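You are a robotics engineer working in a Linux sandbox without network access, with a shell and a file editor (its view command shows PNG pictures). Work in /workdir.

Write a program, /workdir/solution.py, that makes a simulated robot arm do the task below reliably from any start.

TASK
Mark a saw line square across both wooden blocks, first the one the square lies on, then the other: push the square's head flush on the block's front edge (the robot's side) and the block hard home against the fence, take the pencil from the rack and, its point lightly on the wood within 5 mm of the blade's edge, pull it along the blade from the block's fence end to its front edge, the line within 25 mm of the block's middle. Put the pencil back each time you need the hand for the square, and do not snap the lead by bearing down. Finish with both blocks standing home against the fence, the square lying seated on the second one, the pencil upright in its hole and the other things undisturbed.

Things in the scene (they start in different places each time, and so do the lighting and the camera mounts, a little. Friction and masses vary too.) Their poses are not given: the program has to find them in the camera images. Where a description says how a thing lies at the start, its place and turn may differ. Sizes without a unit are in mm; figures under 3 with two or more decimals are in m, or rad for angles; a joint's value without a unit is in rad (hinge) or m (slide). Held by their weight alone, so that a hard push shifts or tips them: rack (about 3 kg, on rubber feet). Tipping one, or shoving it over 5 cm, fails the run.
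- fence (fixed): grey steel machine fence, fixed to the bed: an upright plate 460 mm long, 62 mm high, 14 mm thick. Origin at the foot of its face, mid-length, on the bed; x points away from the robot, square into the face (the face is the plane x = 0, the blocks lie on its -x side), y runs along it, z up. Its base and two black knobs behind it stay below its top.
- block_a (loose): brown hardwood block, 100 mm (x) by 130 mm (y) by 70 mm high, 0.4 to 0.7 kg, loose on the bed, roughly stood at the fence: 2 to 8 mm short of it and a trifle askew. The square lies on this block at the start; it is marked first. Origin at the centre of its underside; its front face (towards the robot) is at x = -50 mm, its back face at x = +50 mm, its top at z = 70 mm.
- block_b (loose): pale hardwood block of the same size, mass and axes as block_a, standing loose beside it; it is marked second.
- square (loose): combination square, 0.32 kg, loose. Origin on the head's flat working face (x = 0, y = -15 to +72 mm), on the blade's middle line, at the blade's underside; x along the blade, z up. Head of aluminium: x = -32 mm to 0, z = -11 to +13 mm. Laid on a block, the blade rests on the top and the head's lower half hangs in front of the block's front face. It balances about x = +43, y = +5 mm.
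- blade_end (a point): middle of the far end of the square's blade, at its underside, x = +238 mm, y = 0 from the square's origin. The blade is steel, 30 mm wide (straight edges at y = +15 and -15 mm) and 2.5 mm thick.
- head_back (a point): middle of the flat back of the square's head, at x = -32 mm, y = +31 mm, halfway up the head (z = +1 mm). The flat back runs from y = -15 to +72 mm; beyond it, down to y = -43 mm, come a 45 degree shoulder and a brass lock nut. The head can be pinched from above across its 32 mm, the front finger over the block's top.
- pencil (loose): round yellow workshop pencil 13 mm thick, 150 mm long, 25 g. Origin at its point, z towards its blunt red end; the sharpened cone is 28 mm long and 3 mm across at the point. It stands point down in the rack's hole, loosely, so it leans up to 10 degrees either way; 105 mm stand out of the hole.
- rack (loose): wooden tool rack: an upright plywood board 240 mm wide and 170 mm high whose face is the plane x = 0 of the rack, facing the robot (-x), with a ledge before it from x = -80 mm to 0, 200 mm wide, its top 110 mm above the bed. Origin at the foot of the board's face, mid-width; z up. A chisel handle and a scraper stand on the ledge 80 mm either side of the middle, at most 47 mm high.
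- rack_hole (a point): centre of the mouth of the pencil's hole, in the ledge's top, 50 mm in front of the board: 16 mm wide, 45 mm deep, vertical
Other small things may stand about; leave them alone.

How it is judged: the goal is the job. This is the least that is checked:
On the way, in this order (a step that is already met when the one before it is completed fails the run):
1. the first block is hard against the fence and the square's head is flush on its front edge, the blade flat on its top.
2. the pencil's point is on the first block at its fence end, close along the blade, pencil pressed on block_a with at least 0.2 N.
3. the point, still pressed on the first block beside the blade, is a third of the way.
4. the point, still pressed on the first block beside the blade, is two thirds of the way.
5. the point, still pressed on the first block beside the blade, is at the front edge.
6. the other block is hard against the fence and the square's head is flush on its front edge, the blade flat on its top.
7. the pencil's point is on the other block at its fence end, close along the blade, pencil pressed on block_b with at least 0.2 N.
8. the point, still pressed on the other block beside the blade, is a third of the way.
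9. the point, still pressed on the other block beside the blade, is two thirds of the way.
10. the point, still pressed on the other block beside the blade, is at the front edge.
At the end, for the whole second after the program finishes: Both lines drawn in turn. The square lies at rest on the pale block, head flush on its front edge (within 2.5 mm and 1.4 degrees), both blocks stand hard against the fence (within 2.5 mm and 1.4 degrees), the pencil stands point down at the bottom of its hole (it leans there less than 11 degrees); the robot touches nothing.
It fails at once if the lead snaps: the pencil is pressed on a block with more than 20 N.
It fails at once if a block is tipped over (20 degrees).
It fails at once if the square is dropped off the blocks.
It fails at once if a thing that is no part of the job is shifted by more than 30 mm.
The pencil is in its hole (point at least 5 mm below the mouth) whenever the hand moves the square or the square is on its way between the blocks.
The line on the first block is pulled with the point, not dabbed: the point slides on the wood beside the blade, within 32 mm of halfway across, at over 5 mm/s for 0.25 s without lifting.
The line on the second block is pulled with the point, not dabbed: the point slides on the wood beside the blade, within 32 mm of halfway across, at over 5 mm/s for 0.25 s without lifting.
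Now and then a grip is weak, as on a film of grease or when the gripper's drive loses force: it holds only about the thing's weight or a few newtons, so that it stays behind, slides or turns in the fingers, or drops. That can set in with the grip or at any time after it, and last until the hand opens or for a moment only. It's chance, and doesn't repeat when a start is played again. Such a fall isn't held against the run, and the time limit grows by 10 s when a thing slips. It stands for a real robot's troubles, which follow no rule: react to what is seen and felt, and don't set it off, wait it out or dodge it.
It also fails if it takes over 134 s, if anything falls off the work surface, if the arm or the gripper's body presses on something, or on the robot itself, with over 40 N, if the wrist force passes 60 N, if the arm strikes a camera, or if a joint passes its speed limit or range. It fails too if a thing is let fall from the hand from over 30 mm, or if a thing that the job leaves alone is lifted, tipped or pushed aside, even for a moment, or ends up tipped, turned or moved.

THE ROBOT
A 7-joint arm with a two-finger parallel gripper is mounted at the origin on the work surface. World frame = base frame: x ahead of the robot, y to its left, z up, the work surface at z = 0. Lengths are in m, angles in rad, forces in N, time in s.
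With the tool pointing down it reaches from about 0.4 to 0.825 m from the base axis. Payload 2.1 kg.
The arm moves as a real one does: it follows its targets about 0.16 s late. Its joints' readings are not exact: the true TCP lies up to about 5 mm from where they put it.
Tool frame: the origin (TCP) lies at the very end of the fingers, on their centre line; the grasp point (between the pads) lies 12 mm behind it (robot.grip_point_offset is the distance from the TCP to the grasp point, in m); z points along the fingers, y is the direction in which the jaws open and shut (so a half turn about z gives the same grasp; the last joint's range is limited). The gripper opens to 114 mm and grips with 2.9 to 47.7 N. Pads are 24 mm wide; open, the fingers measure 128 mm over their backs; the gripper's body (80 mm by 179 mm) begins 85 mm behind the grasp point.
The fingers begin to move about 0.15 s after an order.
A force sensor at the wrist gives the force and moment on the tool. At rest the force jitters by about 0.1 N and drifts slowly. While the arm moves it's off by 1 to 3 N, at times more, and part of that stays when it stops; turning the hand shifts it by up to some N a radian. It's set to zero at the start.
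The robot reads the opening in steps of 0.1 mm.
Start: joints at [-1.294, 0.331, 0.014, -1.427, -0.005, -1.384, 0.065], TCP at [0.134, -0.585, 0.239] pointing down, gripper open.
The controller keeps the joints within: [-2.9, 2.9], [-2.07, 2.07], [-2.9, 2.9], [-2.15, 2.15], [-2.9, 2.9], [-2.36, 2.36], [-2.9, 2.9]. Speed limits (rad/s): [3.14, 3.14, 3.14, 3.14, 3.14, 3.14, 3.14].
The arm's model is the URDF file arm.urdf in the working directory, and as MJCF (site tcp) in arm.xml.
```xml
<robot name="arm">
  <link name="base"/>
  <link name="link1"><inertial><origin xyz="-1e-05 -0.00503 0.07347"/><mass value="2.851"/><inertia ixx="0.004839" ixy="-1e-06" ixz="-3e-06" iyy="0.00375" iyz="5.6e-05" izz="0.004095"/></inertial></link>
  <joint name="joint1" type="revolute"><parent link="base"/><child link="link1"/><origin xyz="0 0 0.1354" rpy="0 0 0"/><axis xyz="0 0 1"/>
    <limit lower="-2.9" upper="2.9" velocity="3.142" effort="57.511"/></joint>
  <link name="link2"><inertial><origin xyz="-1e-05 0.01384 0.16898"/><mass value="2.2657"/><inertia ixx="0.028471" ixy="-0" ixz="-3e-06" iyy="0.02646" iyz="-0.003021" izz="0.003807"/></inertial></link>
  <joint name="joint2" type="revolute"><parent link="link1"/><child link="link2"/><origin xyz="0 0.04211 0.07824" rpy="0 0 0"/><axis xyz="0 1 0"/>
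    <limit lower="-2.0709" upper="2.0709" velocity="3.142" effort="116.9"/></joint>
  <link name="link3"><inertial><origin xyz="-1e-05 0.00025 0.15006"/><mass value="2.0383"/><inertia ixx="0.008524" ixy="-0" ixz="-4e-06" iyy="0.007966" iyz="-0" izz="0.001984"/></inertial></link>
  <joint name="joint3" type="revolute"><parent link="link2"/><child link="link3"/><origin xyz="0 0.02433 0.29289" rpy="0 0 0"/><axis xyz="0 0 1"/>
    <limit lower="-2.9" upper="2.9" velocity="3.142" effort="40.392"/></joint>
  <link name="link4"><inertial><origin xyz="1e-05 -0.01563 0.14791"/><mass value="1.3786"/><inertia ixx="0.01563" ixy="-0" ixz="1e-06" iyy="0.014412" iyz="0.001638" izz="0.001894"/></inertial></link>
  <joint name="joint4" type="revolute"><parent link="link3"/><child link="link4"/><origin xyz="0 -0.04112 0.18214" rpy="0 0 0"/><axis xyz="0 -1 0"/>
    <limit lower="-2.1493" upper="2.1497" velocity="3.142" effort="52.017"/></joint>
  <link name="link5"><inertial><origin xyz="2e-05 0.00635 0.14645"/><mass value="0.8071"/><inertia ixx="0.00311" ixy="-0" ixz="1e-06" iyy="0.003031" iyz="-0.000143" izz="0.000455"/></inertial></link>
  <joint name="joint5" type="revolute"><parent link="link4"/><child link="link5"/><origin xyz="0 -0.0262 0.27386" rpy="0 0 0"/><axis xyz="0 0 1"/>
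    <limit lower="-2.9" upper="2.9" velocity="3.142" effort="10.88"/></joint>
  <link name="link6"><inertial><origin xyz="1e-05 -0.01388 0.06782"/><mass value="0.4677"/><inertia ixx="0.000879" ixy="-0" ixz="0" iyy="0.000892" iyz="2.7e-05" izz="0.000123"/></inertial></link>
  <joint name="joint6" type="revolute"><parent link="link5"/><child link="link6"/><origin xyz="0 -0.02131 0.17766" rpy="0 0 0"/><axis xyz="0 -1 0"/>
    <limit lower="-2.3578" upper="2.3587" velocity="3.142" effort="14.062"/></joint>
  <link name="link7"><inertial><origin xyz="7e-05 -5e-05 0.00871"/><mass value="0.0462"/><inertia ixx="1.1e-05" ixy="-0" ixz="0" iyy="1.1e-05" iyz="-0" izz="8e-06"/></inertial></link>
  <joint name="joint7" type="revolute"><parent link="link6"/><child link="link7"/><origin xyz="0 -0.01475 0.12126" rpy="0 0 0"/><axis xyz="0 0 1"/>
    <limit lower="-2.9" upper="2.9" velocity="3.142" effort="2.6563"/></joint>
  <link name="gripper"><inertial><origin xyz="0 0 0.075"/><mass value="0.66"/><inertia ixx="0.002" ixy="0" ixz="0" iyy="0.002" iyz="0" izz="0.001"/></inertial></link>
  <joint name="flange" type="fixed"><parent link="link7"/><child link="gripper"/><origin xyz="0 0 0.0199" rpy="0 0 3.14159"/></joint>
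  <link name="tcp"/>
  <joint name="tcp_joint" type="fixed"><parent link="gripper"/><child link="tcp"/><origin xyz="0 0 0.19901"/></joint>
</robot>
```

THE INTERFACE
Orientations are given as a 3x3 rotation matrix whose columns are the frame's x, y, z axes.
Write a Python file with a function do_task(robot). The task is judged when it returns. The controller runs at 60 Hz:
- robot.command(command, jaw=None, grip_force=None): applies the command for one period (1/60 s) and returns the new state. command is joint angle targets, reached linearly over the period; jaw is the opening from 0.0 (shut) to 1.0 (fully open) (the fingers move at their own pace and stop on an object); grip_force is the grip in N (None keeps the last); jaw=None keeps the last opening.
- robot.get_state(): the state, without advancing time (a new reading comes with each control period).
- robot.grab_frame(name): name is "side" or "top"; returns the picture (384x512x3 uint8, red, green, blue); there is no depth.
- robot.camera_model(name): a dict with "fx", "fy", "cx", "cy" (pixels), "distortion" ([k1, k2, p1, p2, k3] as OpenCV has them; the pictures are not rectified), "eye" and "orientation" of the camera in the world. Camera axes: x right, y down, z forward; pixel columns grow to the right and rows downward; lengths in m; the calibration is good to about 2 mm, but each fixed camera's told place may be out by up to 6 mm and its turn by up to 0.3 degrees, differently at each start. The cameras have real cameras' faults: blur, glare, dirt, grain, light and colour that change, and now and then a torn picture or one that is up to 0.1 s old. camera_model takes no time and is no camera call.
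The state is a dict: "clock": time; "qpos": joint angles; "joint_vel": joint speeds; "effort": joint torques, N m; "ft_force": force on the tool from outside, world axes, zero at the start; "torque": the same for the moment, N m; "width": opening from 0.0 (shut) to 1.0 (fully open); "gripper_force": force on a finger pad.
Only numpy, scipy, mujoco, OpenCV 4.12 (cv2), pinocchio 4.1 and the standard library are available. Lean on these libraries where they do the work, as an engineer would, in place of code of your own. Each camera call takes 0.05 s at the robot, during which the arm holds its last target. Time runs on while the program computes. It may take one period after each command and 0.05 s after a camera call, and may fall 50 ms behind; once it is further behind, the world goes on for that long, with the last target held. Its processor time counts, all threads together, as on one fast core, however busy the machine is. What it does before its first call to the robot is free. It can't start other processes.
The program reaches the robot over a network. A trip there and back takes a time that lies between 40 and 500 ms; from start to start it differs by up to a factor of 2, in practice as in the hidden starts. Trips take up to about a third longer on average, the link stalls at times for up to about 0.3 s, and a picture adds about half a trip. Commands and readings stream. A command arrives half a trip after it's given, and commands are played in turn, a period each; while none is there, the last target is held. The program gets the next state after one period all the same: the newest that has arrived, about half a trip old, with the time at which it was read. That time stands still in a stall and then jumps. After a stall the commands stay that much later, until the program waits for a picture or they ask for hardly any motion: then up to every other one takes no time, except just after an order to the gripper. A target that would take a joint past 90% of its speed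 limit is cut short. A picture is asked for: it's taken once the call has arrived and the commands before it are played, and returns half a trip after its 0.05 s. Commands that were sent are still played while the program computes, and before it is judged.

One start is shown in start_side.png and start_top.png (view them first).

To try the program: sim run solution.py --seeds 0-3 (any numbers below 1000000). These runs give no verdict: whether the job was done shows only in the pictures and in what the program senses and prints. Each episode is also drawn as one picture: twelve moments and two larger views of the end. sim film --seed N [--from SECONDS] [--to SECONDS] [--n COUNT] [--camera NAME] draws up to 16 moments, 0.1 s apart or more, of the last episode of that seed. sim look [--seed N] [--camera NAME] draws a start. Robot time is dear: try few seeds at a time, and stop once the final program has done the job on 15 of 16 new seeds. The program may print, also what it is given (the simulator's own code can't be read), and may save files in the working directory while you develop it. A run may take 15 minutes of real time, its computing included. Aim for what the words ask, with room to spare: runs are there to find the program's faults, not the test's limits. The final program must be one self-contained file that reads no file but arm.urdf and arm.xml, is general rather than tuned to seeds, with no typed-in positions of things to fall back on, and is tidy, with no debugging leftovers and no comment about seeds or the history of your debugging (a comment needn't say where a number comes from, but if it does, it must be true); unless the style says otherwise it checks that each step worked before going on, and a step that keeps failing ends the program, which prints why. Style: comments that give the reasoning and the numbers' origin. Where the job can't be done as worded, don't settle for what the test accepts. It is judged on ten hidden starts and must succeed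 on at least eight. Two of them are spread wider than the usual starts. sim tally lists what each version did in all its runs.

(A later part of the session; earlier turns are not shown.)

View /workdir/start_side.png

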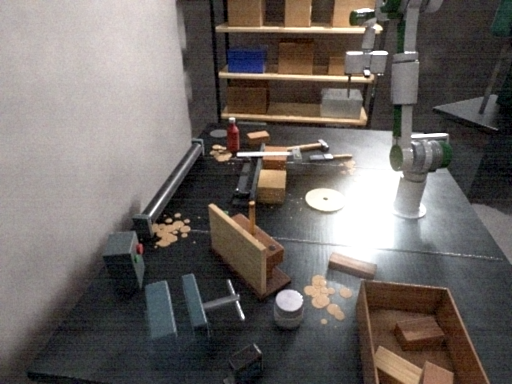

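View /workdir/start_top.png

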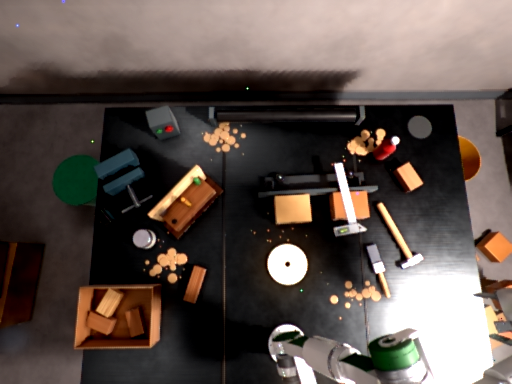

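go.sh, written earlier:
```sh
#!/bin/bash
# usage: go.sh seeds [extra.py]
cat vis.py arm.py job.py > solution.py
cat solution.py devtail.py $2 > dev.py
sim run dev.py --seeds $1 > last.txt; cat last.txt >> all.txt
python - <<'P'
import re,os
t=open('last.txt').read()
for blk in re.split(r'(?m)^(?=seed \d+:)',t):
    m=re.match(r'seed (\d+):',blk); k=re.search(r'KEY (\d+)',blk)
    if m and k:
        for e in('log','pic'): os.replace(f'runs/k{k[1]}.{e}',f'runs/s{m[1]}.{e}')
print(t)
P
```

```bash
cd /workdir && cat vis.py
```

```bash
cd /workdir && cat arm.py; cat go.sh devtail.py
```

```bash
cd /workdir && cat job.py
```

```text
"""Mark a line square across two blocks with a combination square and a pencil.

The line must lie between touching the blade and 5 mm from it, while the cameras and the arm are each some 5 mm
out. So the cameras only say roughly where things are, and each exact figure is found by touch:
  height        a finger touches the blade;
  front edge    one finger pushes square and block home, and notes where they stop;
  blade's edge  the pencil's own point taps across it.
Everything the program senses is over half a second old by the time its answer acts, which sets the slow speeds.
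"""
import copy

import cv2
import mujoco
import numpy as np
from scipy import fft
from scipy.spatial.transform import Rotation

cv2.setNumThreads(1)

# ---------------------------------------------------------------- geometry (m), from the task's description
BLOCK_X, BLOCK_Y, BLOCK_TOP = 0.100, 0.130, 0.070
FENCE_LENGTH, FENCE_THICK, FENCE_TOP = 0.460, 0.014, 0.062
BLADE_LENGTH, BLADE_HALF, BLADE_THICK = 0.238, 0.015, 0.0025
HEAD_THICK, HEAD_END, HEAD_TOP, HEAD_GRIP_Y = 0.032, 0.072, 0.013, 0.031
SQUARE_BALANCE = (0.043, 0.005, 0.0)
BOARD_HALF, BOARD_TOP = 0.120, 0.170
LEDGE_DEPTH, LEDGE_HALF, LEDGE_TOP = 0.080, 0.100, 0.110
HOLE_X, HOLE_DEPTH = -0.050, 0.045
PENCIL_LENGTH, PENCIL_RADIUS, CONE_LENGTH, POINT_RADIUS = 0.150, 0.0065, 0.028, 0.0015
BOARD_THICK = 0.016  # not given: measured in the side camera's pictures
UP = np.array([0.0, 0.0, 1.0])


def turn(axis, angle):
    return Rotation.from_euler(axis, angle).as_matrix()


def place(pose, points):
    """Points of a thing's own frame in the world; pose is (x, y, yaw)."""
    c, s = np.cos(pose[2]), np.sin(pose[2])
    return np.asarray(points, float) @ np.array([[c, s, 0], [-s, c, 0], [0, 0, 1]]) + [pose[0], pose[1], 0]


def relative(frame, pose):
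    """A pose (x, y, yaw) as seen from another."""
    offset = turn('z', -frame[2]) @ [pose[0] - frame[0], pose[1] - frame[1], 0]
    return np.array([offset[0], offset[1], pose[2] - frame[2]])


def compose(frame, pose):
    return np.append(place(frame, [pose[0], pose[1], 0])[:2], frame[2] + pose[2])


def path(z, *corners):
    """Level edges through the corners. Outlines run anticlockwise, so the outside is to their right."""
    return [[(*a, z), (*b, z)] for a, b in zip(corners, corners[1:])]


def post(x, y, z0, z1):
    return [[(x, y, z0), (x, y, z1)]]


BX, BY = BLOCK_X / 2, BLOCK_Y / 2
BLOCK_EDGES = np.array(path(BLOCK_TOP, (-BX, -BY), (BX, -BY), (BX, BY), (-BX, BY), (-BX, -BY)))
SQUARE_EDGES = np.array(
    path(BLOCK_TOP + BLADE_THICK, (0, -BLADE_HALF), (BLADE_LENGTH, -BLADE_HALF), (BLADE_LENGTH, BLADE_HALF),
         (0, BLADE_HALF))
    + path(BLOCK_TOP + HEAD_TOP, (0, BLADE_HALF), (0, HEAD_END), (-HEAD_THICK, HEAD_END), (-HEAD_THICK, -0.035)))
FY = FENCE_LENGTH / 2
FENCE_EDGES = np.array(path(FENCE_TOP, (0, -FY), (FENCE_THICK, -FY), (FENCE_THICK, FY), (0, FY), (0, -FY)))
RACK_EDGES = {
    'top': np.array(
        path(BOARD_TOP, (0, -BOARD_HALF), (BOARD_THICK, -BOARD_HALF), (BOARD_THICK, BOARD_HALF), (0, BOARD_HALF))
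        + path(LEDGE_TOP, (0, LEDGE_HALF), (-LEDGE_DEPTH, LEDGE_HALF), (-LEDGE_DEPTH, -LEDGE_HALF),
               (0, -LEDGE_HALF))
        + path(LEDGE_TOP, (0, LEDGE_HALF), (0, -LEDGE_HALF))),  # the board's pale face is brighter than the ledge
    'side': np.array(
        path(BOARD_TOP, (0, -BOARD_HALF), (BOARD_THICK, -BOARD_HALF), (BOARD_THICK, BOARD_HALF), (0, BOARD_HALF),
             (0, -BOARD_HALF))
        + path(LEDGE_TOP, (-0.01, LEDGE_HALF), (-LEDGE_DEPTH, LEDGE_HALF), (-LEDGE_DEPTH, -LEDGE_HALF),
               (-0.04, -LEDGE_HALF))
        + post(BOARD_THICK, -BOARD_HALF, 0.02, BOARD_TOP) + post(BOARD_THICK, BOARD_HALF, 0.02, BOARD_TOP)
        + post(0, BOARD_HALF, 0.02, BOARD_TOP))}

PR = PENCIL_RADIUS
SHAFT_EDGES = np.array(path(0, (-0.100, -PR), (-0.005, -PR)) + path(0, (-0.005, PR), (-0.100, PR)))


# ---------------------------------------------------------------- vision
class Camera:
    def __init__(self, model):
        self.eye = np.array(model['eye'], float)
        self.axes = np.array(model['orientation'], float)
        self.focal = np.array([model['fx'], model['fy']])
        self.centre = np.array([model['cx'], model['cy']])
        self.distortion = model['distortion']
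        self.shift = np.zeros(2)  # pixels; makes one camera agree with the other

    def project(self, points):
        """OpenCV's lens model, written out because cv2.projectPoints also works out Jacobians and is slow."""
        local = (points - self.eye) @ self.axes
        x, y = local[..., 0] / local[..., 2], local[..., 1] / local[..., 2]
        k1, k2, p1, p2, k3 = self.distortion
        r2 = np.minimum(x * x + y * y, 1.2)  # the polynomial folds back outside the picture
        radial = 1 + r2 * (k1 + r2 * (k2 + r2 * k3))
        bent = np.stack([x * radial + 2 * p1 * x * y + p2 * (r2 + 2 * x * x),
                         y * radial + p1 * (r2 + 2 * y * y) + 2 * p2 * x * y], -1)
        return bent * self.focal + self.centre + self.shift

    def within(self, origin, axes):
        """The same camera, described in another frame."""
        other = copy.copy(self)
        other.eye, other.axes = (self.eye - origin) @ axes, axes.T @ self.axes
        return other


def sample(image, pixels):
    grid = pixels.reshape(pixels.shape[0], -1, 2).astype(np.float32)
    values = cv2.remap(image, grid, None, cv2.INTER_CUBIC, borderMode=cv2.BORDER_REPLICATE)
    return values.reshape(*pixels.shape[:-1], -1)


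FINE, COARSE = 0.003, 0.005  # m; search grids. A pixel of the top camera covers about 3.5 mm


def edge_fields(camera, image, xs, ys, z, cell):
    """Edges on a level plane as two complex fields, near 1 in size wherever there is any clear edge.

    The first holds twice the edge normal's angle, so any change of colour counts. The second points to the
    brighter side. Both are divided by the contrast nearby, so that the light hardly matters.
    """
    grid = np.stack(np.meshgrid(xs, ys, [z], indexing='ij'), -1)[:, :, 0]
    flat = sample(cv2.GaussianBlur(image, (0, 0), max(0.6, 230 * cell)), camera.project(grid))
    slope = cv2.Sobel(flat, -1, 0, 1) + 1j * cv2.Sobel(flat, -1, 1, 0)
    energy = (slope.real ** 2 + slope.imag ** 2).sum(-1)
    energy += 2 * np.median(energy) + 0.3 * cv2.GaussianBlur(energy, (0, 0), 0.012 / cell) + 20
    return (slope ** 2).sum(-1) / energy, slope.sum(-1) / np.sqrt(3 * energy)


def search(views, edges, area, yaws, cell=FINE):
    """Slide and turn the level outline of a bright thing over area = (x0, x1, y0, y1), in (camera, image) views.

    Of two views the first counts double. Returns each place's best score (1 is perfect) and the pose that has it.
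    """
    reach = int(np.linalg.norm(edges[..., :2], axis=-1).max() / cell) + 2
    xs, ys = (low + cell * np.arange(-reach, int((high - low) / cell) + reach + 1)
              for low, high in (area[:2], area[2:]))
    shape = fft.next_fast_len(len(xs)), fft.next_fast_len(len(ys))
    cut = pieces(edges, cell / 2)
    points, along = cut.mean(1), cut[:, 1] - cut[:, 0]
    inward = np.arctan2(along[:, 1], along[:, 0]) + np.pi / 2
    spectra = []
    for z in set(points[:, 2]):
        fields = np.average([edge_fields(*view, xs, ys, z, cell) for view in views], 0, [2, 1][:len(views)])
        spectra += [(points[:, 2] == z, order, fft.fft2(field, shape)) for order, field in zip((2, 1), fields)]
    scores = []
    for yaw in yaws:
        cells = np.round(place((0, 0, yaw), points)[:, :2] / cell).astype(int)
        product = 0
        for level, order, spectrum in spectra:
            template = np.zeros(shape, np.complex64)
            np.add.at(template, tuple(cells[level].T), np.exp(1j * order * (inward[level] + yaw)))
            product = product + spectrum * fft.fft2(template).conj()
        scores.append(fft.ifft2(product).real[reach:len(xs) - reach, reach:len(ys) - reach] / (2 * len(points)))
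    x, y = np.meshgrid(xs[reach:-reach], ys[reach:-reach], indexing='ij')
    return np.max(scores, 0), np.stack([x, y, np.asarray(yaws)[np.argmax(scores, 0)]], -1)


def best(scores, poses):
    at = np.unravel_index(np.argmax(scores), scores.shape)
    return poses[at], float(scores[at])


def around(pose, radius):
    return pose[0] - radius, pose[0] + radius, pose[1] - radius, pose[1] + radius


def fan(middle, half_degrees, step_degrees):
    return middle + np.radians(np.arange(-half_degrees, half_degrees + 1e-6, step_degrees))


def pieces(edges, length=0.018):
    """Cut edges into short pieces, leaving out 3 mm at the corners, which blur rounds off."""
    cut = []
    for a, b in edges:
        size = np.linalg.norm(b - a)
        knots = np.linspace(a + (b - a) * 0.003 / size, b - (b - a) * 0.003 / size, max(1, round(size / length)) + 1)
        cut += zip(knots, knots[1:])
    return np.array(cut)


def measure_edges(image, ends, reach):
    """For pieces of edge in the picture: their middles, normals, how far off the true edge is, and a weight."""
    along = ends[:, 1] - ends[:, 0]
    normal = np.stack([-along[:, 1], along[:, 0]], -1) / np.linalg.norm(along, axis=1, keepdims=True)
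    step = 0.25
    offsets = np.arange(-reach - 1, reach + 1 + step / 2, step)
    spots = ends[:, None, 0] + np.linspace(0.07, 0.93, 6)[:, None] * along[:, None]
    profile = sample(image, spots[:, :, None] + offsets[:, None] * normal[:, None, None]).mean(1)
    slope = np.linalg.norm(profile[:, 6:] - profile[:, :-6], axis=-1)  # colour change over 1.5 pixels
    offsets = offsets[3:-3]
    is_peak = (slope[:, 1:-1] >= slope[:, :-2]) & (slope[:, 1:-1] > slope[:, 2:])
    merit = is_peak * slope[:, 1:-1] * np.exp(-(offsets[1:-1] / reach) ** 2)
    rows, k = np.arange(len(ends)), merit.argmax(1) + 1
    before, peak, after = slope[rows, k - 1], slope[rows, k], slope[rows, k + 1]
    offset = offsets[k] + step * np.clip(0.5 * (before - after) / (before - 2 * peak + after - 1e-6), -1, 1)
    return ends.mean(1), normal, offset, (merit.max(1) > 0) * peak / (peak + 25)


def fit_edges(model, image, start, spread, reaches):
    """Fit a model, which gives its edge pieces' pixels, to a picture. Spread is how far each parameter may stray."""
    start, spread = np.array(start, float), np.array(spread, float)
    params = start.copy()
    for reach in reaches:
        middle, normal, offset, weight = measure_edges(image, model(params), reach)
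        jacobian = np.stack([((model(params + 1e-3 * step).mean(1) - middle) * normal).sum(1) / 1e-3
                             for step in np.diag(spread)], -1)
        change = np.zeros(len(params))
        for _ in range(8):  # Cauchy loss: a piece that has caught a wrong edge counts for little
            trust = weight / (1 + ((offset - jacobian @ change) / (0.25 * reach)) ** 2) / 0.3 ** 2
            change = np.linalg.solve(jacobian.T * trust @ jacobian + np.eye(len(params)),
                                     jacobian.T * trust @ offset - (params - start) / spread)
        params = params + change * spread
    return params


def grown(cut, margin):
    """Level edge pieces moved outwards: blur and glare make a bright thing look larger than it is."""
    along = cut[:, 1] - cut[:, 0]
    return cut + margin * (np.cross(along, UP) / np.linalg.norm(along, axis=1, keepdims=True))[:, None]


def refine(view, cut, pose, reaches=(2.5, 1.8, 1.3)):
    """Sub-pixel pose of a thing that is known to within about two pixels."""
    camera, image = view
    return fit_edges(lambda p: camera.project(place(p, grown(cut, p[3]))), image,
                     [*pose, 0], [0.01, 0.01, 0.1, 0.001], reaches)[:3]


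def uncovered(cut, pose, square):
    """The pieces that the square does not lie on."""
    seen = place(relative(square, pose), cut)
    on_blade = (np.abs(seen[..., 1]) < BLADE_HALF + 0.004).any(1)
    at_head = ((seen[..., 0] < 0.005) & (seen[..., 1] > -0.045) & (seen[..., 1] < HEAD_END + 0.005)).any(1)
    return cut[~on_blade & ~at_head]


def locate(view, edges, guess, radius, degrees):
    """Pose and match score of a thing that lies within a radius and an angle of a guess."""
    pose, score = best(*search([view], edges, around(guess, radius), fan(guess[2], degrees, 2)))
    return refine(view, pieces(edges), pose), score


def find_square(top, side, blocks, yaw, radius):
    """Which of the blocks the square is at, its pose and its match score."""
    found = [best(*search([top, side], SQUARE_EDGES, around(compose(block, (-BX - 0.015, 0, 0)), radius),
                          fan(yaw, 26, 2), COARSE)) for block in blocks]
    which = int(np.argmax([score for _, score in found]))
    return which, locate(top, SQUARE_EDGES, found[which][0], 0.006, 2)[0], found[which][1]


# Things lie where the arm can work on them: ahead of it, and at most 0.825 m out.
WORK_AREA = (0.35, 0.75, -0.45, 0.45)
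RACK_AREA = (0.20, 0.80, -0.65, 0.65)


def find_work(top, side):
    """Poses of the fence, of both blocks in marking order and of the square, and their poorest match score.

    Glare can white out a block from above, so the side view has a third of the vote; the top view then measures.
    """
    scores, poses = search([top, side], BLOCK_EDGES, WORK_AREA, fan(0, 20, 4), COARSE)
    peaks = (scores == cv2.dilate(scores, np.ones((9, 9)))).nonzero()
    order = np.argsort(-scores[peaks])[:15]
    found = list(zip(poses[peaks][order], scores[peaks][order]))
    pairs = [(s + t, a, b) for a, s in found for b, t in found  # side by side along a fence of known length
             if BLOCK_Y + 0.01 < relative(a, b)[1] < FENCE_LENGTH - BLOCK_Y and abs(relative(a, b)[0]) < 0.03
             and abs(a[2] - b[2]) < 0.15]
    if not pairs:
        return None, 0.0
    pair_score, right, left = max(pairs, key=lambda pair: pair[0])
    row = np.append((right + left)[:2] / 2, np.arctan2(right[0] - left[0], left[1] - right[1]))
    first, square, square_score = find_square(top, side, (right, left), row[2], 0.045)
    blocks = [np.append(block[:2], row[2]) for block in ((right, left)[first], (right, left)[1 - first])]

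    # The blocks stand 2 to 8 mm short of the fence, which tells its plate from the lines of its base.
    scores, poses = search([top], FENCE_EDGES, around(compose(row, (BX + 0.005, 0, 0)), 0.04), fan(row[2], 3.6, 0.6))
    gaps = (poses[..., :2] - row[:2]) @ [np.cos(row[2]), np.sin(row[2])] - BX
    fence, fence_score = best(scores * (np.abs(gaps - 0.005) < 0.008), poses)
    return refine_work(top, fence, *blocks, square), min(pair_score / 2, square_score, fence_score)


def refine_work(view, fence, first, second, square):
    cut = uncovered(pieces(FENCE_EDGES), fence, square)
    for block in (first, second):  # the blocks hide the upper edge of the fence's face
        seen = place(relative(block, fence), cut)
        cut = cut[~((cut[:, :, 0] < 1e-6) & (np.abs(seen[..., 1]) < BY + 0.01)).any(1)]
    return np.array([refine(view, cut, fence),
                     *(refine(view, uncovered(pieces(BLOCK_EDGES), block, square), block) for block in (first, second)),
                     refine(view, pieces(SQUARE_EDGES), square)])


def find_rack(view):
    """The rack's pose and its match score."""
    scores, poses = search([view], RACK_EDGES['top'], RACK_AREA, fan(0, 78, 6), 0.007)
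    facing = np.abs(poses[..., 2] - np.arctan2(poses[..., 1], poses[..., 0])) < np.radians(45)  # it faces the robot
    return locate(view, RACK_EDGES['top'], best(scores * facing, poses)[0], 0.015, 6)


def align_side(camera, image, rack):
    """Shift the side camera's pixels until it sees the rack where the top camera does."""
    camera.shift = np.zeros(2)
    cut = pieces(RACK_EDGES['side'])
    ends = camera.project(place(rack, cut))
    along = ends[:, 1] - ends[:, 0]
    normal = np.stack([-along[:, 1], along[:, 0]], -1) / np.linalg.norm(along, axis=1, keepdims=True)
    shifts = np.mgrid[-7:8, -7:8].reshape(2, -1).T  # the two cameras' stated errors add up to 7 pixels or so
    middles = ends.mean(1) + shifts[:, None]
    smooth = cv2.GaussianBlur(image, (0, 0), 0.8)
    contrast = np.linalg.norm(sample(smooth, middles + normal) - sample(smooth, middles - normal), axis=-1)
    start = shifts[np.sqrt(contrast).sum(1).argmax()]
    camera.shift = fit_edges(lambda p: camera.project(place(rack + [0, 0, p[2]], cut)) + p[:2],
                             image, [*start, 0], [3, 3, 0.01], (1.8, 1.3))[:2]


def yellowness(image):
    """As a ratio of colours, so that it is the same in glare and in shade."""
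    red, green, blue = np.moveaxis(np.log(image + 25), -1, 0)
    return 0.75 * red + 0.25 * green - blue


def find_standing_pencil(camera, image, mouth, axes):
    """Lean (in the plane of the z and x of axes, z down) and match score of a pencil standing in the hole."""
    colours = np.dstack([250 * yellowness(image), 70 * np.log(image[..., 1] + 25)])
    view = camera.within(mouth, axes[:, [2, 0, 1]]), colours
    pose, score = best(*search([view], SHAFT_EDGES, (0, 0, -0.004, 0.004), fan(0, 12, 1), 0.001))
    return refine(view, pieces(SHAFT_EDGES), pose, (1.5, 1.2))[2], score


def find_held_pencil(camera, image, tcp, axes):
    """The pencil below the fingers, as a yellow ridge in the plane of the tool's z and x.

    Returns (its point's z, its point's x, its lean) and how much yellower it is than what is beside it.
    """
    view, yellow = camera.within(tcp, axes[:, [2, 0, 1]]), yellowness(image)

    def strip(x, lean, along, across):
        grid = np.stack(np.meshgrid(along, across, [0], indexing='ij'), -1)[:, :, 0]
        return sample(yellow, view.project(place((0, x, lean), grid)))[..., 0]

    along = np.arange(0.016, 0.047, 0.001)  # from where the near finger stops hiding it to halfway down the cone
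    across, leans = np.arange(-0.045, 0.045, 0.001), fan(0, 40, 2)
    profiles = np.array([strip(0, lean, along, across).mean(0) for lean in leans])
    ridges = profiles[:, 11:-11] - np.maximum(profiles[:, :-22], profiles[:, 22:])
    i, j = np.unravel_index(ridges.argmax(), ridges.shape)
    x, lean = across[j + 11] / np.cos(leans[i]), leans[i]

    across = np.linspace(-0.011, 0.011, 45)
    for _ in range(2):  # a straight line through the middles of the ridge's upper half
        values = strip(x, lean, along, across)
        values = values - values[:, [0, -1]].max(1, keepdims=True)
        mass = np.maximum(values - 0.4 * values.max(1, keepdims=True), 0) + 1e-6
        slope, shift = np.polyfit(along, mass @ across / mass.sum(1), 1, w=np.sqrt(mass.sum(1)))
        x, lean = x + shift / np.cos(lean), lean + slope

    along = np.arange(0.020, PENCIL_LENGTH, 0.001)
    values = strip(x, lean, along, [-0.011, 0, 0.011])
    height = values[:, 1] - values[:, [0, 2]].min(1)
    length = along[np.argmax(height < 0.35 * height[:15].mean())] + 0.010  # the yellow fades 10 mm from the point
    return np.array([length * np.cos(lean), x + length * np.sin(lean), lean]), float(ridges[i, j])
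```

```text


# ---------------------------------------------------------------- the arm
PERIOD = 1 / 60
SERVO_LAG = 0.16
FULL_OPENING = 0.114
JOINT_LIMITS = np.array([2.9, 2.07, 2.9, 2.149, 2.9, 2.357, 2.9]) - 0.012  # the readings are a little off
TRAVEL_Z = 0.27  # clears the pencil in the rack (0.215), and a held pencil clears the rack's board


class Failed(Exception):
    """A step did not work; the text says why."""


def hand(position, yaw, pitch=0.0, roll=0.0):
    """A hand pose. Without pitch and roll it points down; at yaw 0 the jaws shut along the world's y."""
    return np.array([*position, yaw, pitch, roll])


def tool_axes(pose):
    return Rotation.from_euler('ZYX', pose[3:]).as_matrix() * [1, -1, -1]


def moved(pose, by):
    return pose + [*by, 0, 0, 0]


def at_height(pose, z):
    return moved(pose, (z - pose[2]) * UP)


def polar(pose):
    return np.array([np.hypot(*pose[:2]), np.arctan2(pose[1], pose[0]), *pose[2:]])


def cartesian(pose):
    return np.array([pose[0] * np.cos(pose[1]), pose[0] * np.sin(pose[1]), *pose[2:]])


def ease(u):
    """Minimum-jerk progress; its speed peaks at 1.9 times the mean."""
    u = min(max(u, 0), 1)
    return u ** 3 * (10 - 15 * u + 6 * u * u)


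class Arm:
    """Streams hand poses to the robot and keeps what it reports, which is a round trip behind."""

    def __init__(self, robot):
        self.model = mujoco.MjModel.from_xml_path('arm.xml')
        self.data = mujoco.MjData(self.model)
        self.robot = robot
        self.trip, self.trips = 0.5, []  # the longest stated, until a picture has timed it
        self.opening, self.grip = FULL_OPENING, 20.0
        self.poses, self.forces, self.torques, self.pad_forces = [], [], [], []
        self.read(robot.get_state())
        self.joints = np.array(robot.get_state()['qpos'])
        self.target = self.pose

    def forward(self, joints):
        self.data.qpos[:] = joints
        mujoco.mj_kinematics(self.model, self.data)
        return self.data.site_xpos[0].copy(), self.data.site_xmat[0].reshape(3, 3).copy()

    def pose_of(self, joints):
        position, axes = self.forward(joints)
        return hand(position, *Rotation.from_matrix(axes * [1, -1, -1]).as_euler('ZYX'))

    def jacobian(self, joints, point):
        """How a point that is fixed to the hand moves and turns with each joint."""
        self.forward(joints)
        mujoco.mj_comPos(self.model, self.data)
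        rates = np.zeros((6, 7))
        mujoco.mj_jac(self.model, self.data, rates[:3], rates[3:], point, self.model.site_bodyid[0])
        return rates

    def inverse(self, pose, joints):
        """Joint 3 stays put, so a pose always gets the same joint angles, and with them the same small error."""
        joints, axes, free = joints.copy(), tool_axes(pose), [0, 1, 3, 4, 5, 6]
        for _ in range(30):
            position, now = self.forward(joints)
            error = np.append(pose[:3] - position, cv2.Rodrigues(axes @ now.T)[0])
            if np.abs(error).max() < 2e-5 and (np.abs(joints) < JOINT_LIMITS).all():
                return joints
            change = np.linalg.solve(self.jacobian(joints, position)[:, free], error)
            joints[free] += change / max(1, np.abs(change).max() / 0.2)
        raise Failed(f'the hand pose {np.round(pose, 3)} is out of reach')

    def read(self, state):
        self.clock, self.width = state['clock'], state['width'] * FULL_OPENING
        self.pose = self.pose_of(state['qpos'])
        self.poses.append(self.pose)
        self.forces.append(state['ft_force'])
        self.torques.append(state['torque'])
        self.pad_forces.append(state['gripper_force'])

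    def force(self, samples=4):
        return np.mean(self.forces[-samples:], 0)

    def torque(self, samples=4):
        return np.mean(self.torques[-samples:], 0)

    def step(self, pose=None):
        if pose is not None:
            self.joints, self.target = self.inverse(pose, self.joints), np.array(pose)
        self.read(self.robot.command(self.joints, self.opening / FULL_OPENING, self.grip))

    def hold(self, seconds):
        for _ in range(round(seconds / PERIOD)):
            self.step()

    def shown_at(self, extra=0.0):
        """The clock of the first reading that should show what the last command did."""
        return self.clock + self.trip + SERVO_LAG + extra

    def wait(self, until, unless=lambda: False):
        while self.clock < until and not unless():
            self.step()

    def arrive(self):
        """Wait until the readings show the hand at rest on its target. A stall in the link can make that late."""
        self.wait(self.shown_at())
        self.wait(self.clock + 0.8, lambda: len(self.poses) > 6 and abs(self.poses[-6][2] - self.target[2]) < 0.0012)

    def go(self, *poses, pace=1.0, arc=False):
        """Move through poses, in lines or in arcs about the base. Legs overlap a little, which rounds the corners."""
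        into, back = (polar, cartesian) if arc else (np.array, np.array)
        start, legs, end = into(self.target), [], 0.0
        for a, b in zip((self.target, *poses), poses):
            if np.allclose(a, b, atol=1e-5):
                continue
            swing = (polar(b) - polar(a))[1]
            turning = max(abs(swing), abs(swing - (b - a)[3]))  # joints 1 and 7, both kept under 2.5 rad/s
            seconds = max(0.22 + 1.5 * np.linalg.norm((b - a)[:3]) ** 0.5, 0.2 + 0.75 * turning) / pace
            begin = end - 0.25 * min(seconds, legs[-1][1]) if legs else 0.0
            legs.append((begin, seconds, into(b) - into(a)))
            end = begin + seconds
        for t in np.arange(1, end / PERIOD + 1) * PERIOD:
            self.step(back(start + sum(ease((t - begin) / seconds) * change for begin, seconds, change in legs)))

    def travel(self, pose, z=TRAVEL_Z):
        """Up, across at a safe height, and down."""
        self.go(at_height(self.target, max(z, self.target[2])), at_height(pose, z), pose, arc=True)

    def go_joints(self, joints, seconds):
        start = self.joints
        for t in np.arange(1, seconds / PERIOD + 1) * PERIOD:
            self.joints = start + ease(t / seconds) * (joints - start)
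            self.step()
        self.target = self.pose_of(joints)

    def reach_in_to(self, radius):
        """By the model, the hand gets no nearer the base than 0.40 m, less 62 mm for each radian of joint 3."""
        if radius < 0.40:
            joints = self.joints.copy()
            joints[2] = -min((0.40 - radius) / 0.062, 1.1)
            self.go_joints(self.inverse(self.target, joints), 0.3 - 0.8 * joints[2])

    def creep(self, direction, speed, distance, felt):
        """Move in a line until felt() says stop. Returns whether it did."""
        for _ in range(round(distance / speed / PERIOD)):
            self.step(moved(self.target, direction * speed * PERIOD))
            if felt():
                return True
        self.wait(self.shown_at(0.3), felt)
        return felt()

    def close(self, grip):
        """Shut the jaws and return the width at which they stop."""
        self.opening, self.grip = 0.0, grip
        self.wait(self.shown_at(1.2), lambda: self.pad_forces[-1] > 0.7 * grip or self.width < 0.001)
        self.hold(0.1)
        return self.width

    def release(self, opening):
        self.opening = opening
        self.hold(0.35)  # the fingers start 0.15 s late

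    def holding(self, width, since=-1):
        """Whether the jaws are shut on a thing this wide and have kept about the force that was ordered."""
        return abs(self.width - width) < 0.002 and min(self.pad_forces[since:]) > 0.6 * self.grip

    def picture(self, name):
        """Take a picture. That costs one and a half trips and 0.05 s, so it also times the link."""
        before = self.robot.get_state()['clock']
        image = self.robot.grab_frame(name).astype(np.float32)
        self.read(self.robot.get_state())
        self.trips.append((self.clock - before - 0.05) / 1.5)
        self.trip = float(np.clip(np.median(self.trips), 0.05, 0.6))
        return image
#!/bin/bash
# usage: go.sh seeds [extra.py]
cat vis.py arm.py job.py > solution.py
cat solution.py devtail.py $2 > dev.py
sim run dev.py --seeds $1 > last.txt; cat last.txt >> all.txt
python - <<'P'
import re,os
t=open('last.txt').read()
for blk in re.split(r'(?m)^(?=seed \d+:)',t):
    m=re.match(r'seed (\d+):',blk); k=re.search(r'KEY (\d+)',blk)
    if m and k:
        for e in('log','pic'): os.replace(f'runs/k{k[1]}.{e}',f'runs/s{m[1]}.{e}')
print(t)
P


import pickle, sys, time, os
LOG=[]; PICS=[]; JOBS=[]; SAVED=[]
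_step=Arm.step; _pic=Arm.picture
def _save():
    J=JOBS[-1]; robot=J.arm.robot; cam=J._cam; key=int(cam['top']['eye'][0]*1e7); print('KEY',key); SAVED.append(1)
    pickle.dump(LOG,open(f'runs/k{key}.log','wb'))
    pickle.dump(dict(cam=cam,pics=PICS,shift=J.side.shift,job={k:v for k,v in vars(J).items() if isinstance(v,(np.ndarray,float,list))}),open(f'runs/k{key}.pic','wb'))
def _s(self,pose=None):
    _step(self,pose); f=sys._getframe(1)
    while f and not isinstance(f.f_locals.get('self'),Job): f=f.f_back
    LOG.append((f.f_code.co_name[:10],self.clock,self.target[:3].copy(),self.pose[:3].copy(),np.array(self.forces[-1]),np.array(self.torques[-1]),self.width*1e3,self.pad_forces[-1],self.joints.copy(),self.joints.copy(),self.joints*0,self.pose.copy()))
    if self.clock>132.5 and not SAVED: _save()
def _p(self,name):
    im=_pic(self,name); PICS.append((name,self.clock,self.target.copy(),im.astype(np.uint8),sys._getframe(2).f_code.co_name)); return im
Arm.step=_s; Arm.picture=_p
_do=do_task; _init=Job.__init__
def _i(self,robot): _init(self,robot); JOBS.append(self); self._cam={n:robot.camera_model(n) for n in('top','side')}
Job.__init__=_i
def _wrap(owner,name,show):
    f=getattr(owner,name) if owner else globals()[name]
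    def g(*a,**k):
        r=f(*a,**k); t=show(JOBS[-1],a,r)
        if t: JOBS[-1].say('   . '+t)
        return r
    setattr(owner,name,g) if owner else globals().__setitem__(name,g)
R=lambda x,n=1:np.round(x,n).tolist()
_wrap(None,'locate',lambda J,a,r:f'square {R(relative(a[2],r[0])*MM_DEG,2)} {r[1]:.2f}' if a[3]==0.015 and a[4]==4 else '')
_wrap(None,'find_held_pencil',lambda J,a,r:f'held {R(r[0]*MM_DEG)} {r[1]:.2f}')
_wrap(None,'find_standing_pencil',lambda J,a,r:f'standing {r[0]*57.3:.1f} {r[1]:.2f}')
_wrap(Job,'tap',lambda J,a,r:f'tap cmd-lowest y,z {R(((a[1]-r[0])@np.c_[J.left,UP])*1e3,2)} y {r[0]@J.left*1e3:.2f} F {r[1]:.1f}')
_wrap(Job,'feel_edge',lambda J,a,r:f'edge {J.edge@J.left*1e3:.2f} L {J.pencil[0]*1e3:.1f} offset {R(J.offset*1e3)} trip {J.arm.trip:.2f} q3 {J.arm.joints[2]:.2f}')
def do_task(robot):
    try: _do(robot)
    finally: _save()
```

```text


# ---------------------------------------------------------------- the job
GAP = 0.0033          # point's centre to blade's edge: about midway between touching and the 5 mm allowed
BLADE_OFFSET = 0.013  # blade's middle from the block's, which puts the line 5 mm off the middle on the other side
HEAD_PINCH = (-HEAD_THICK / 2, 0.040)  # the pad is then 13 mm from the blade and 20 mm from the head's end
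HEAD_PUSH = 0.009     # near the square's balance point, and well inside the stretch of face that meets the block
HELD_LENGTH = 0.064   # pencil below the fingertips; its other end stays 11 mm short of the gripper's body
PRESS = 2.0           # N on the point. It drags about as hard, and 4.5 N was seen to turn it in the fingers
END_MARGIN = 0.005    # the line stops this short of each edge; 2 mm from the front the cone would shove the head
FIRM_GRIP = 47.0
WRIST_TO_POINT = 0.28  # the lever on which the force sensor feels the point's drag, from measured strokes
TRIES = 4
MM_DEG = np.array([1e3, 1e3, 180 / np.pi])


class Job:
    def __init__(self, robot):
        self.arm = Arm(robot)
        self.top, self.side = Camera(robot.camera_model('top')), Camera(robot.camera_model('side'))
        self.offset = np.zeros(3)  # added to what the top camera sees, gives the arm's coordinates; found by touch
        self.edge = None           # middle of the blade's edge over the block, as felt, in the arm's coordinates
        self.carried_edge = None   # where that edge should be after the hand has carried the square
        self.hole = None           # the hole's mouth in the arm's coordinates
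        self.pencil = None         # the held pencil: its point's tool z and x, and its lean
        self.pencil_bias = None    # the side camera's error in those three

    def say(self, text):
        print(f'{self.arm.clock:6.1f} s  {text}')

    def attempt(self, step, recover):
        for left in reversed(range(TRIES)):
            try:
                return step()
            except Failed as reason:
                if not left:
                    raise
                self.say(f'trying again, because {reason}')
                recover()

    def reach(self, frame, x, y, z):
        """The arm's coordinates for a place in the frame of a thing that the camera has seen."""
        return place(frame, [x, y, z]) + self.offset

    def seat_of(self, block):
        """Where the square belongs on a block that is home, as the camera would see it."""
        return compose(self.fence, (-BLOCK_X, relative(self.fence, block)[1] + BLADE_OFFSET, 0))

    # ------------------------------------------------------------ looking
    def view(self, name):
        return getattr(self, name), self.arm.picture(name)

    def look_round(self):
        """Find everything, and confirm it in a second picture, since one may be torn or lost in glare."""
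        top, side = self.view('top'), self.view('side')
        self.rack, rack_score = find_rack(top)
        align_side(*side, self.rack)
        poses, score = find_work(top, side)
        if min(score, rack_score) < 0.3:  # right matches have scored 0.36 or more
            raise Failed('the cameras show no clear fence, blocks, square and rack')
        top = self.view('top')
        again = refine_work(top, *poses)
        rack = refine(top, pieces(RACK_EDGES['top']), self.rack)
        for a, b, slack in ((poses[0], again[0], (4, 20, 0.35)), (poses[3], again[3], (5, 4, 2.5)),
                            (self.rack, rack, (4, 4, 2))):
            if (np.abs(relative(a, b)) * MM_DEG > slack).any():
                raise Failed('two pictures disagree')
        self.fence, *self.blocks, self.square = (poses + again) / 2

    def survey(self):
        self.attempt(lambda: self.attempt(self.look_round, lambda: None), lambda: self.arm.hold(0.5))
        self.ahead, self.left = turn('z', self.fence[2]).T[:2]
        self.seen_hole = place(self.rack, [HOLE_X, 0, LEDGE_TOP])
        # The held pencil is inspected near the rack, where the side camera has the open bench behind it.
        x, y = self.fence[0] - 0.23, self.seen_hole[1]
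        y = np.copysign(max(abs(y), np.sqrt(max(0.48 ** 2 - x * x, 0))), y)
        self.show = hand([x, y, TRAVEL_Z], self.fence[2])
        # The head is set down up to 21 mm short of its seat, and the camera may be 13 mm out.
        self.arm.reach_in_to(min(np.hypot(*place(pose, [HEAD_PINCH[0] - back, HEAD_PINCH[1], 0])[:2]) for pose, back in
                                 [(self.square, 0.013)] + [(self.seat_of(block), 0.034) for block in self.blocks]))

    def square_lies_at(self, expected, slack):
        """Whether the square is within slack (mm, mm, degrees) of a pose. A bad answer is checked twice more."""
        for _ in range(3):
            pose, score = locate(self.view('top'), SQUARE_EDGES, expected, 0.015, 4)
            self.sharp = score > 0.5  # in glare only part of the outline shows, and the fit is rougher
            if score > 0.2 and (np.abs(relative(expected, pose)) * MM_DEG < np.array(slack) * (2 - self.sharp)).all():
                self.square = pose
                return True
        return False

    def find_square_again(self):
        """Let go, move out of the cameras' way and find the square on either block."""
        arm = self.arm
        arm.release(max(arm.opening, 0.07))
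        arm.travel(self.show)
        for _ in range(3):
            _, self.square, score = find_square(self.view('top'), self.view('side'), self.blocks, self.fence[2], 0.075)
            balance = place(self.square, SQUARE_BALANCE)
            if score > 0.3 and any((np.abs(relative(block, balance)[:2]) < [BX, BY]).all() for block in self.blocks):
                return
        raise Failed('the square no longer lies on a block')

    def see_standing_pencil(self):
        """The hand's pitch that matches the lean of the pencil in its hole."""
        for _ in range(3):
            lean, score = find_standing_pencil(*self.view('side'), self.seen_hole, tool_axes(self.show))
            if score > 0.22:  # seen: 0.32 or more with the pencil, 0.16 or less without
                return -lean
        raise Failed('the pencil is not in its hole')

    def see_held_pencil(self, turned=0.0):
        """The held pencil's pose as the side camera has it, or None if glare hides it."""
        arm = self.arm
        arm.travel(self.show + [0, 0, 0, turned, 0, 0])
        arm.hold(0.3)  # the arm lags, and a picture may be 0.1 s old
        for _ in range(2):
            pose, score = find_held_pencil(*self.view('side'), self.seen_show, tool_axes(self.show))
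            if arm.width < PENCIL_RADIUS:
                raise Failed('the pencil has slipped out of the fingers')
            if score > 0.05:  # seen: 0.10 in the worst glare
                return pose
        return None

    def inspect_pencil(self):
        seen = self.see_held_pencil()
        if seen is None:
            self.say('the held pencil does not show in the picture; taking it to be as it was')
            return
        seen = seen - (0 if self.pencil_bias is None else self.pencil_bias)
        if abs(seen[0] - self.pencil[0]) < 0.007:  # the camera is poorer at the length than grasp and touch are
            seen[0] = self.pencil[0]
        self.pencil = seen

    # ------------------------------------------------------------ the square
    def feel_height(self):
        """Touch the blade with the front finger; its height is known, so this gives the arm's error in z."""
        arm = self.arm
        top = BLOCK_TOP + BLADE_THICK
        arm.opening = FULL_OPENING
        arm.travel(hand(self.reach(self.square, 0, 0, top + 0.007), self.square[2] - np.pi / 2))
        arm.arrive()
        free = arm.force(6)
        if not arm.creep(-UP, 0.007, 0.015, lambda: (arm.force(3) - free)[2] > 3.5):
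            raise Failed('the finger did not find the blade')
        self.offset[2] = arm.pose[2] - top
        arm.go(at_height(arm.target, arm.pose[2] + 0.005))

    def carry_square(self, block, gap):
        """Pinch the head and lay the square straight on a block, a gap short of its seat."""
        arm = self.arm
        z = BLOCK_TOP + 0.002
        pinch = hand(self.reach(self.square, *HEAD_PINCH, z), self.square[2] - np.pi / 2)
        down = hand(self.reach(self.seat_of(block), HEAD_PINCH[0] - gap, HEAD_PINCH[1], z), self.fence[2] - np.pi / 2)
        arm.opening = 0.064
        arm.travel(pinch, arm.target[2])
        arm.arrive()
        free = arm.torque(6)
        if abs(arm.close(FIRM_GRIP) - HEAD_THICK) > 0.003:
            raise Failed(f'the jaws shut at {arm.width * 1e3:.1f} mm, not on the head')
        lift = 0.007 * UP  # low, so that a square that slips only drops back on the wood
        arm.go(moved(pinch, lift + min((down - pinch)[:3] @ self.ahead, 0) * self.ahead))
        arm.arrive()
        # Its weight, 59 mm ahead of the pads, makes 0.185 N m: a much cleaner sign than the force itself.
        if (arm.torque(6) - free) @ self.left < 0.11 or not arm.holding(HEAD_THICK):
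            arm.go(moved(arm.target, -lift))
            raise Failed('the hand does not carry the square')
        begun = len(arm.poses)
        arm.go(moved(down, lift), down)
        arm.hold(0.15)
        held = arm.holding(HEAD_THICK, begun)
        arm.release(FULL_OPENING)
        self.carried_edge = None if self.edge is None or not held else self.edge + (down - pinch)[:3]
        self.edge = None
        if not held:
            raise Failed('the grip went slack while carrying the square')

    def push_home(self, block, gap):
        """Push on the head's back with the rear finger alone, so that square and block are free to turn flush.

        Returns a point on the block's front face, in the arm's coordinates.
        """
        arm = self.arm
        # Rolled by 5 degrees, the open hand's front finger rides 10 mm higher, clear of the blade.
        start = hand(self.reach(self.seat_of(block), -HEAD_THICK - gap - 0.005, HEAD_PUSH, BLOCK_TOP - 0.002),
                     self.fence[2] - np.pi / 2, roll=np.radians(5))
        finger = np.array([0, FULL_OPENING / 2, 0])
        start = moved(start, -tool_axes(start) @ finger)
        arm.go(moved(start, self.left * ((arm.target - start)[:3] @ self.left)), start, pace=0.8)
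        free = arm.force(20)

        def push():
            return (free - arm.force()) @ self.ahead

        # The arm gives downwards as it pushes, hence the rising line. Sliding was seen to take about 7 N. The force
        # grows by another 7 N before the stop arrives, and a block that is home does not move in that time.
        for force in (11, 19):
            if not arm.creep(self.ahead + 0.15 * UP, 0.016, gap + 0.045, lambda: push() > force):
                raise Failed('the square met no firm stop')
            first = arm.pose
            arm.wait(arm.shown_at())
            stop = arm.pose
            if (stop - first)[:3] @ self.ahead < 0.001 and push() > 11:
                arm.go(moved(arm.target, self.ahead * ((stop - arm.target)[:3] @ self.ahead - 0.010)), pace=1.2)
                return stop[:3] + tool_axes(stop) @ finger + HEAD_THICK * self.ahead
        raise Failed('the block does not come to rest at the fence')

    def seat_square(self, block):
        """Square flush and block home. Leaves the hand over the rack, out of the top camera's way."""
        seat = self.seat_of(block)
        # The block is up to 8 mm short of the fence. Until a push has been felt, the arm's x is uncertain too.
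        gap = np.clip(-BX - relative(self.fence, block)[0], 0.004, 0.008) + (0.013 if self.hole is None else 0.006)
        self.carry_square(block, gap)
        error = (self.push_home(block, gap) - self.reach(seat, 0, 0, 0)) @ self.ahead
        if abs(error) > 0.020:
            raise Failed(f'the push stopped {error * 1e3:.0f} mm from where the camera has the seat')
        self.arm.travel(self.over_hole(self.offset + error * self.ahead))
        if not self.square_lies_at(seat, (5, 12, 1.0)):
            raise Failed('the square does not lie seated')
        self.offset += error * self.ahead

    # ------------------------------------------------------------ the pencil
    def over_hole(self, offset):
        return at_height(hand(self.seen_hole + offset if self.hole is None else self.hole, self.fence[2]), TRAVEL_Z)

    def point_at(self, point):
        """The hand pose that stands the held pencil upright with its point there."""
        length, across, lean = self.pencil
        pose = hand(point, self.fence[2], lean)
        return moved(pose, -tool_axes(pose) @ [across, 0, length])

    def point(self, pose):
        return pose[:3] + tool_axes(pose) @ [self.pencil[1], 0, self.pencil[0]]

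    def check_grip(self):
        if not self.arm.holding(2 * PENCIL_RADIUS):
            raise Failed('the grip on the pencil has gone slack')

    def take_pencil(self):
        """Grip the pencil with the jaws shutting across the line to be drawn, so that they centre it that way."""
        arm = self.arm
        arm.opening, lean = 0.048, 0.0
        if self.hole is None:
            self.hole = self.seen_hole + self.offset
        if arm.target[2] > TRAVEL_Z - 0.01:  # otherwise the open fingers are still round the pencil
            arm.travel(self.over_hole(self.offset))
            lean = self.see_standing_pencil()
        grasp = hand(self.hole, self.fence[2], lean)
        grasp = moved(grasp, -tool_axes(grasp)[:, 2] * (HELD_LENGTH - HOLE_DEPTH))
        arm.go(at_height(grasp, max(grasp[2], arm.target[2] - 0.02)), grasp)
        arm.hold(0.1)
        if abs(arm.close(15) - 2 * PENCIL_RADIUS) > 0.002:  # lightly at first, to spare the rack
            raise Failed(f'the jaws shut at {arm.width * 1e3:.1f} mm, not on the pencil')
        # A hole that is off to one side pulls the hand over, all but the 1.5 mm of play that the pencil has in it.
        pulled = (arm.pose - grasp)[:3] @ self.left
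        pulled = (pulled + np.clip(pulled, -0.0015, 0.0015)) * self.left
        self.hole = self.hole + pulled
        self.pencil, arm.grip = np.array([HELD_LENGTH, 0, 0]), FIRM_GRIP
        arm.go(moved(grasp, pulled + 0.004 * UP), at_height(moved(grasp, pulled), TRAVEL_Z))
        if self.pencil_bias is None:
            # A quarter turn shows the camera the direction in which the jaws centre the pencil. There it must lie
            # on the tool's axis, so whatever the camera says instead is error.
            self.offset += self.left * ((self.hole - self.seen_hole - self.offset) @ self.left)
            self.seen_show = self.show[:3] - self.offset
            seen = self.see_held_pencil(np.pi / 2)
            if seen is not None and arm.holding(2 * PENCIL_RADIUS):
                self.pencil_bias = np.clip(seen - self.pencil, [-0.012, -0.012, -0.07], [0.008, 0.012, 0.07])
        self.inspect_pencil()
        self.check_grip()
        if self.pencil[0] > HELD_LENGTH + 0.007 or abs(self.pencil[2]) > 0.25:
            raise Failed('the pencil has slid in the fingers')
        self.hole = self.hole + self.ahead * np.clip(self.pencil[1] - HOLE_DEPTH * self.pencil[2], -0.004, 0.004)

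    def put_back(self):
        """Stand the pencil in its hole and open the fingers."""
        arm = self.arm
        arm.travel(self.point_at(self.hole + 0.005 * UP))
        free = arm.force(10)
        if arm.creep(-UP, 0.018, 0.010, lambda: (arm.force() - free)[2] > 5):  # the cone finds the way from 6 mm off
            raise Failed('the point missed the hole')
        arm.go(self.point_at(self.hole - (HOLE_DEPTH - 0.002) * UP), pace=0.7)
        arm.hold(0.15)
        arm.release(0.048)
        self.pencil = None

    def give_up_grip(self):
        """After a failed try. A weak grip is only cured by a new one, and for that the pencil goes in its hole."""
        arm = self.arm
        if self.pencil is not None and arm.width > PENCIL_RADIUS:
            if not np.allclose(arm.target, self.show):
                self.inspect_pencil()
            self.attempt(self.put_back, self.inspect_pencil)
        else:
            arm.release(0.048)
            arm.go(at_height(arm.target, TRAVEL_Z))
            self.pencil = None

    # ------------------------------------------------------------ the line
    def feel_blade(self, spot):
        """Lower the point on the blade's top. That height is known, so this measures the held length."""
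        arm = self.arm
        arm.travel(self.point_at(spot + 0.0025 * UP))
        arm.arrive()
        free = arm.force(6)

        def touching():
            self.check_grip()
            return (arm.force() - free)[2] > 1.8

        # With 4 N/mm in the arm (measured) and a stop that comes 0.7 s late, this speed makes about 8 N.
        if not arm.creep(-UP, 0.0025, 0.016, touching):
            raise Failed('the point did not find the blade')
        self.pencil[0] += self.point(arm.pose)[2] - spot[2]
        arm.go_joints(self.swung(arm.joints, spot - 0.002 * UP, 0.007), 0.3)

    def swung(self, joints, spot, lift=0.0):
        """Joint angles that bring the point level with a spot and as far across, and then lift it, by joints 1 and 2.

        Joints that reverse together stick for different times, which throws the point 2 mm about; one alone can't.
        """
        now = self.point(self.arm.pose_of(joints))
        across = np.array([self.left, UP])
        rates = across @ self.arm.jacobian(joints, now)[:3, :2]
        return joints + np.pad(np.linalg.solve(rates, across @ (spot - now)) + [0, lift / rates[1, 1]], (0, 5))

    def tap(self, spot, depth):
        """Dip the point below the blade's top, short of the wood. Returns its lowest place and its force there."""
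        arm = self.arm
        low = spot - depth * UP
        high = self.swung(arm.joints, low, 0.007)  # a much smaller move would be swallowed by the joint's friction
        begun = len(arm.poses)
        arm.go_joints(high, 0.3 if abs(high[0] - arm.joints[0]) < 0.008 else 0.5)
        arm.go_joints(self.swung(high, low), 0.4)
        arm.hold(0.25)
        arm.go_joints(high, 0.3)

        def heights():
            return np.array([pose[2] for pose in arm.poses[begun:]]) - self.point_at(spot)[2]

        def dip():
            """The readings from where the point comes down, if it has done so and is no longer sinking."""
            z = heights()
            down = np.flatnonzero((z < 0.001) & (np.maximum.accumulate(z) > 0.0025))
            return down if len(down) > 15 and z[down[-10]] - z[-1] < 0.00005 else None

        arm.wait(arm.shown_at(0.5), lambda: dip() is not None)
        self.check_grip()
        if dip() is None:
            raise Failed('the arm did not follow a tap')
        down, press = dip(), np.array(arm.forces[begun:])[:, 2]
        lowest = self.point(arm.poses[begun + down[heights()[down].argmin()]])
        return lowest, np.sort(press[down])[-5:].mean() - np.median(press[heights() > 0.001])

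    def feel_edge(self, block):
        """Find the blade's edge by tapping and bisection; the cameras were seen to be up to 13 mm out."""
        guess, stride = self.reach(self.square, BX, -BLADE_HALF, 0), 0.0028
        if self.edge is not None:
            guess = self.edge
        elif self.carried_edge is not None and abs((self.carried_edge - guess) @ self.left) < 0.006:
            guess, stride = (guess + self.carried_edge) / 2, 0.0014
        middle = self.reach(self.seat_of(block), BX, 0, BLOCK_TOP + BLADE_THICK)
        guess = middle + self.left * ((guess - middle) @ self.left)
        self.feel_blade(guess + 0.009 * self.left)
        if self.edge is not None:
            return
        # The taps show the point to act as a ball. It stays on the blade up to 0.7 mm outside the edge, and to
        # sink past the blade's top it must be nearly its radius outside.
        least, most, y, depth = -np.inf, np.inf, 0.0, 0.0017
        for _ in range(10):
            lowest, press = self.tap(guess + (y - 0.001) * self.left, depth)
            at, sunk = (lowest - guess) @ self.left, guess[2] - lowest[2]
            if sunk > 0.0008:
                least = max(least, at + min(0.0014, 0.0004 + 0.8 * sunk))
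                if press > 2.0 and sunk < 0.0014:  # hanging on the very edge
                    most = min(most, at + 0.0016)
            elif press > 1.6:
                most = min(most, at + 0.0007)
            else:
                depth += 0.0004
                continue
            if most - least < 0.0013:
                self.edge = guess + (least + most) / 2 * self.left
                self.offset += self.left * ((self.edge - self.reach(self.square, BX, -BLADE_HALF, 0)) @ self.left)
                return
            if least > 0.009:  # this is where the blade was felt a moment ago
                raise Failed('the pencil has slid up in the fingers')
            y = (least + most) / 2 if np.isfinite(most - least) else most - stride if most < np.inf else least + stride
        raise Failed('the taps did not find the edge of the blade')

    def pull_line(self):
        arm = self.arm
        along, beside = turn('z', self.square[2] if self.sharp else self.fence[2]).T[:2]
        length = BLOCK_X - 2 * END_MARGIN
        start = self.edge - GAP * beside + length / 2 * along - BLADE_THICK * UP
        # Gliding in at 45 degrees turns each joint the way it will turn in the stroke, so none sticks at the start.
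        glide = along + UP
        arm.go(self.point_at(start + 0.007 * glide))
        arm.go(self.point_at(start + 0.002 * glide), pace=0.7)
        ready, free = arm.shown_at(0.3), None
        for height in np.arange(0.002, -0.0005, -0.0018 * PERIOD):
            arm.step(self.point_at(start + height * glide))
            if free is None and arm.clock > ready:
                free = arm.force(15), arm.torque(15)
        free_force, free_torque = free or (arm.force(15), arm.torque(15))

        def press(samples):
            """The force is noisy; the drag, which the moment gives, is about as large and far cleaner."""
            drag = (free_torque - arm.torque(samples)) @ beside / WRIST_TO_POINT
            return ((arm.force(samples) - free_force)[2] + drag) / 2

        done, level, z, speed, error = 0.0005, -0.0005, -0.0005, 0.0018, 0.0
        steer_from, give_up = arm.shown_at(0.5), arm.shown_at(8)
        record = []
        while not record or record[-1][0] < length - 0.002:
            speed = min(speed + 0.03 * PERIOD, 0.024, 0.003 + np.sqrt(2 * 0.05 * (length - done)))
            done = min(length, done + speed * PERIOD)
            if arm.clock > steer_from:  # gains low enough for a force that is read over half a second late
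                error = PRESS - press(4)
                level -= 0.00022 * PERIOD * error
            z += 0.12 * (level - 0.00012 * error - z)
            arm.step(self.point_at(start - done * along + z * UP))
            pulled, stray, height = (self.point(arm.pose) - start) @ np.c_[-along, beside, UP]
            self.check_grip()
            if height < -0.0025 or arm.clock > give_up:
                raise Failed('the pencil gives way in the fingers')
            if pulled > 0.002:
                record.append((pulled, stray, press(8)))
                if height > 0.0016:
                    self.edge = None
                    raise Failed('the point is on the blade, not on the wood')
        arm.go(moved(arm.target, 0.02 * UP + 0.012 * along))  # up and back, away from the head

        _, strays, presses = np.transpose(record)
        if presses.min() < 0.35:
            raise Failed('the point did not stay on the wood')
        self.say(f'line pulled with {presses.min():.1f} to {presses.max():.1f} N, '
                 f'{(GAP - strays.max()) * 1e3:.1f} to {(GAP - strays.min()) * 1e3:.1f} mm from the edge as felt')

    def draw(self, block):
        self.take_pencil()
        self.feel_edge(block)
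        self.pull_line()
        before = self.pencil
        self.inspect_pencil()
        if self.pencil[1] - before[1] > 0.006:
            raise Failed('the pencil turned in the fingers, so the line fell short')

    def mark(self, block):
        """One line, and the pencil back in the rack. Returns whether the square stayed seated."""
        self.attempt(lambda: self.seat_square(block), self.find_square_again)
        self.attempt(lambda: self.draw(block), self.give_up_grip)
        stayed = self.square_lies_at(self.square, (2.5, 3.0, 0.9))
        self.attempt(self.put_back, self.inspect_pencil)
        self.arm.go(at_height(self.arm.target, TRAVEL_Z))
        self.see_standing_pencil()
        return stayed

    def run(self):
        self.survey()
        self.feel_height()
        for name, block in zip(('first', 'second'), self.blocks):
            if not self.mark(block):
                self.say('the square moved during the stroke; marking this block again')
                self.find_square_again()
                if not self.mark(block):
                    raise Failed('the square keeps moving during the stroke')
            self.say(f'{name} block marked')


def do_task(robot):
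    try:
        Job(robot).run()
    except Failed as reason:
        print('Stopped, because', reason)
```

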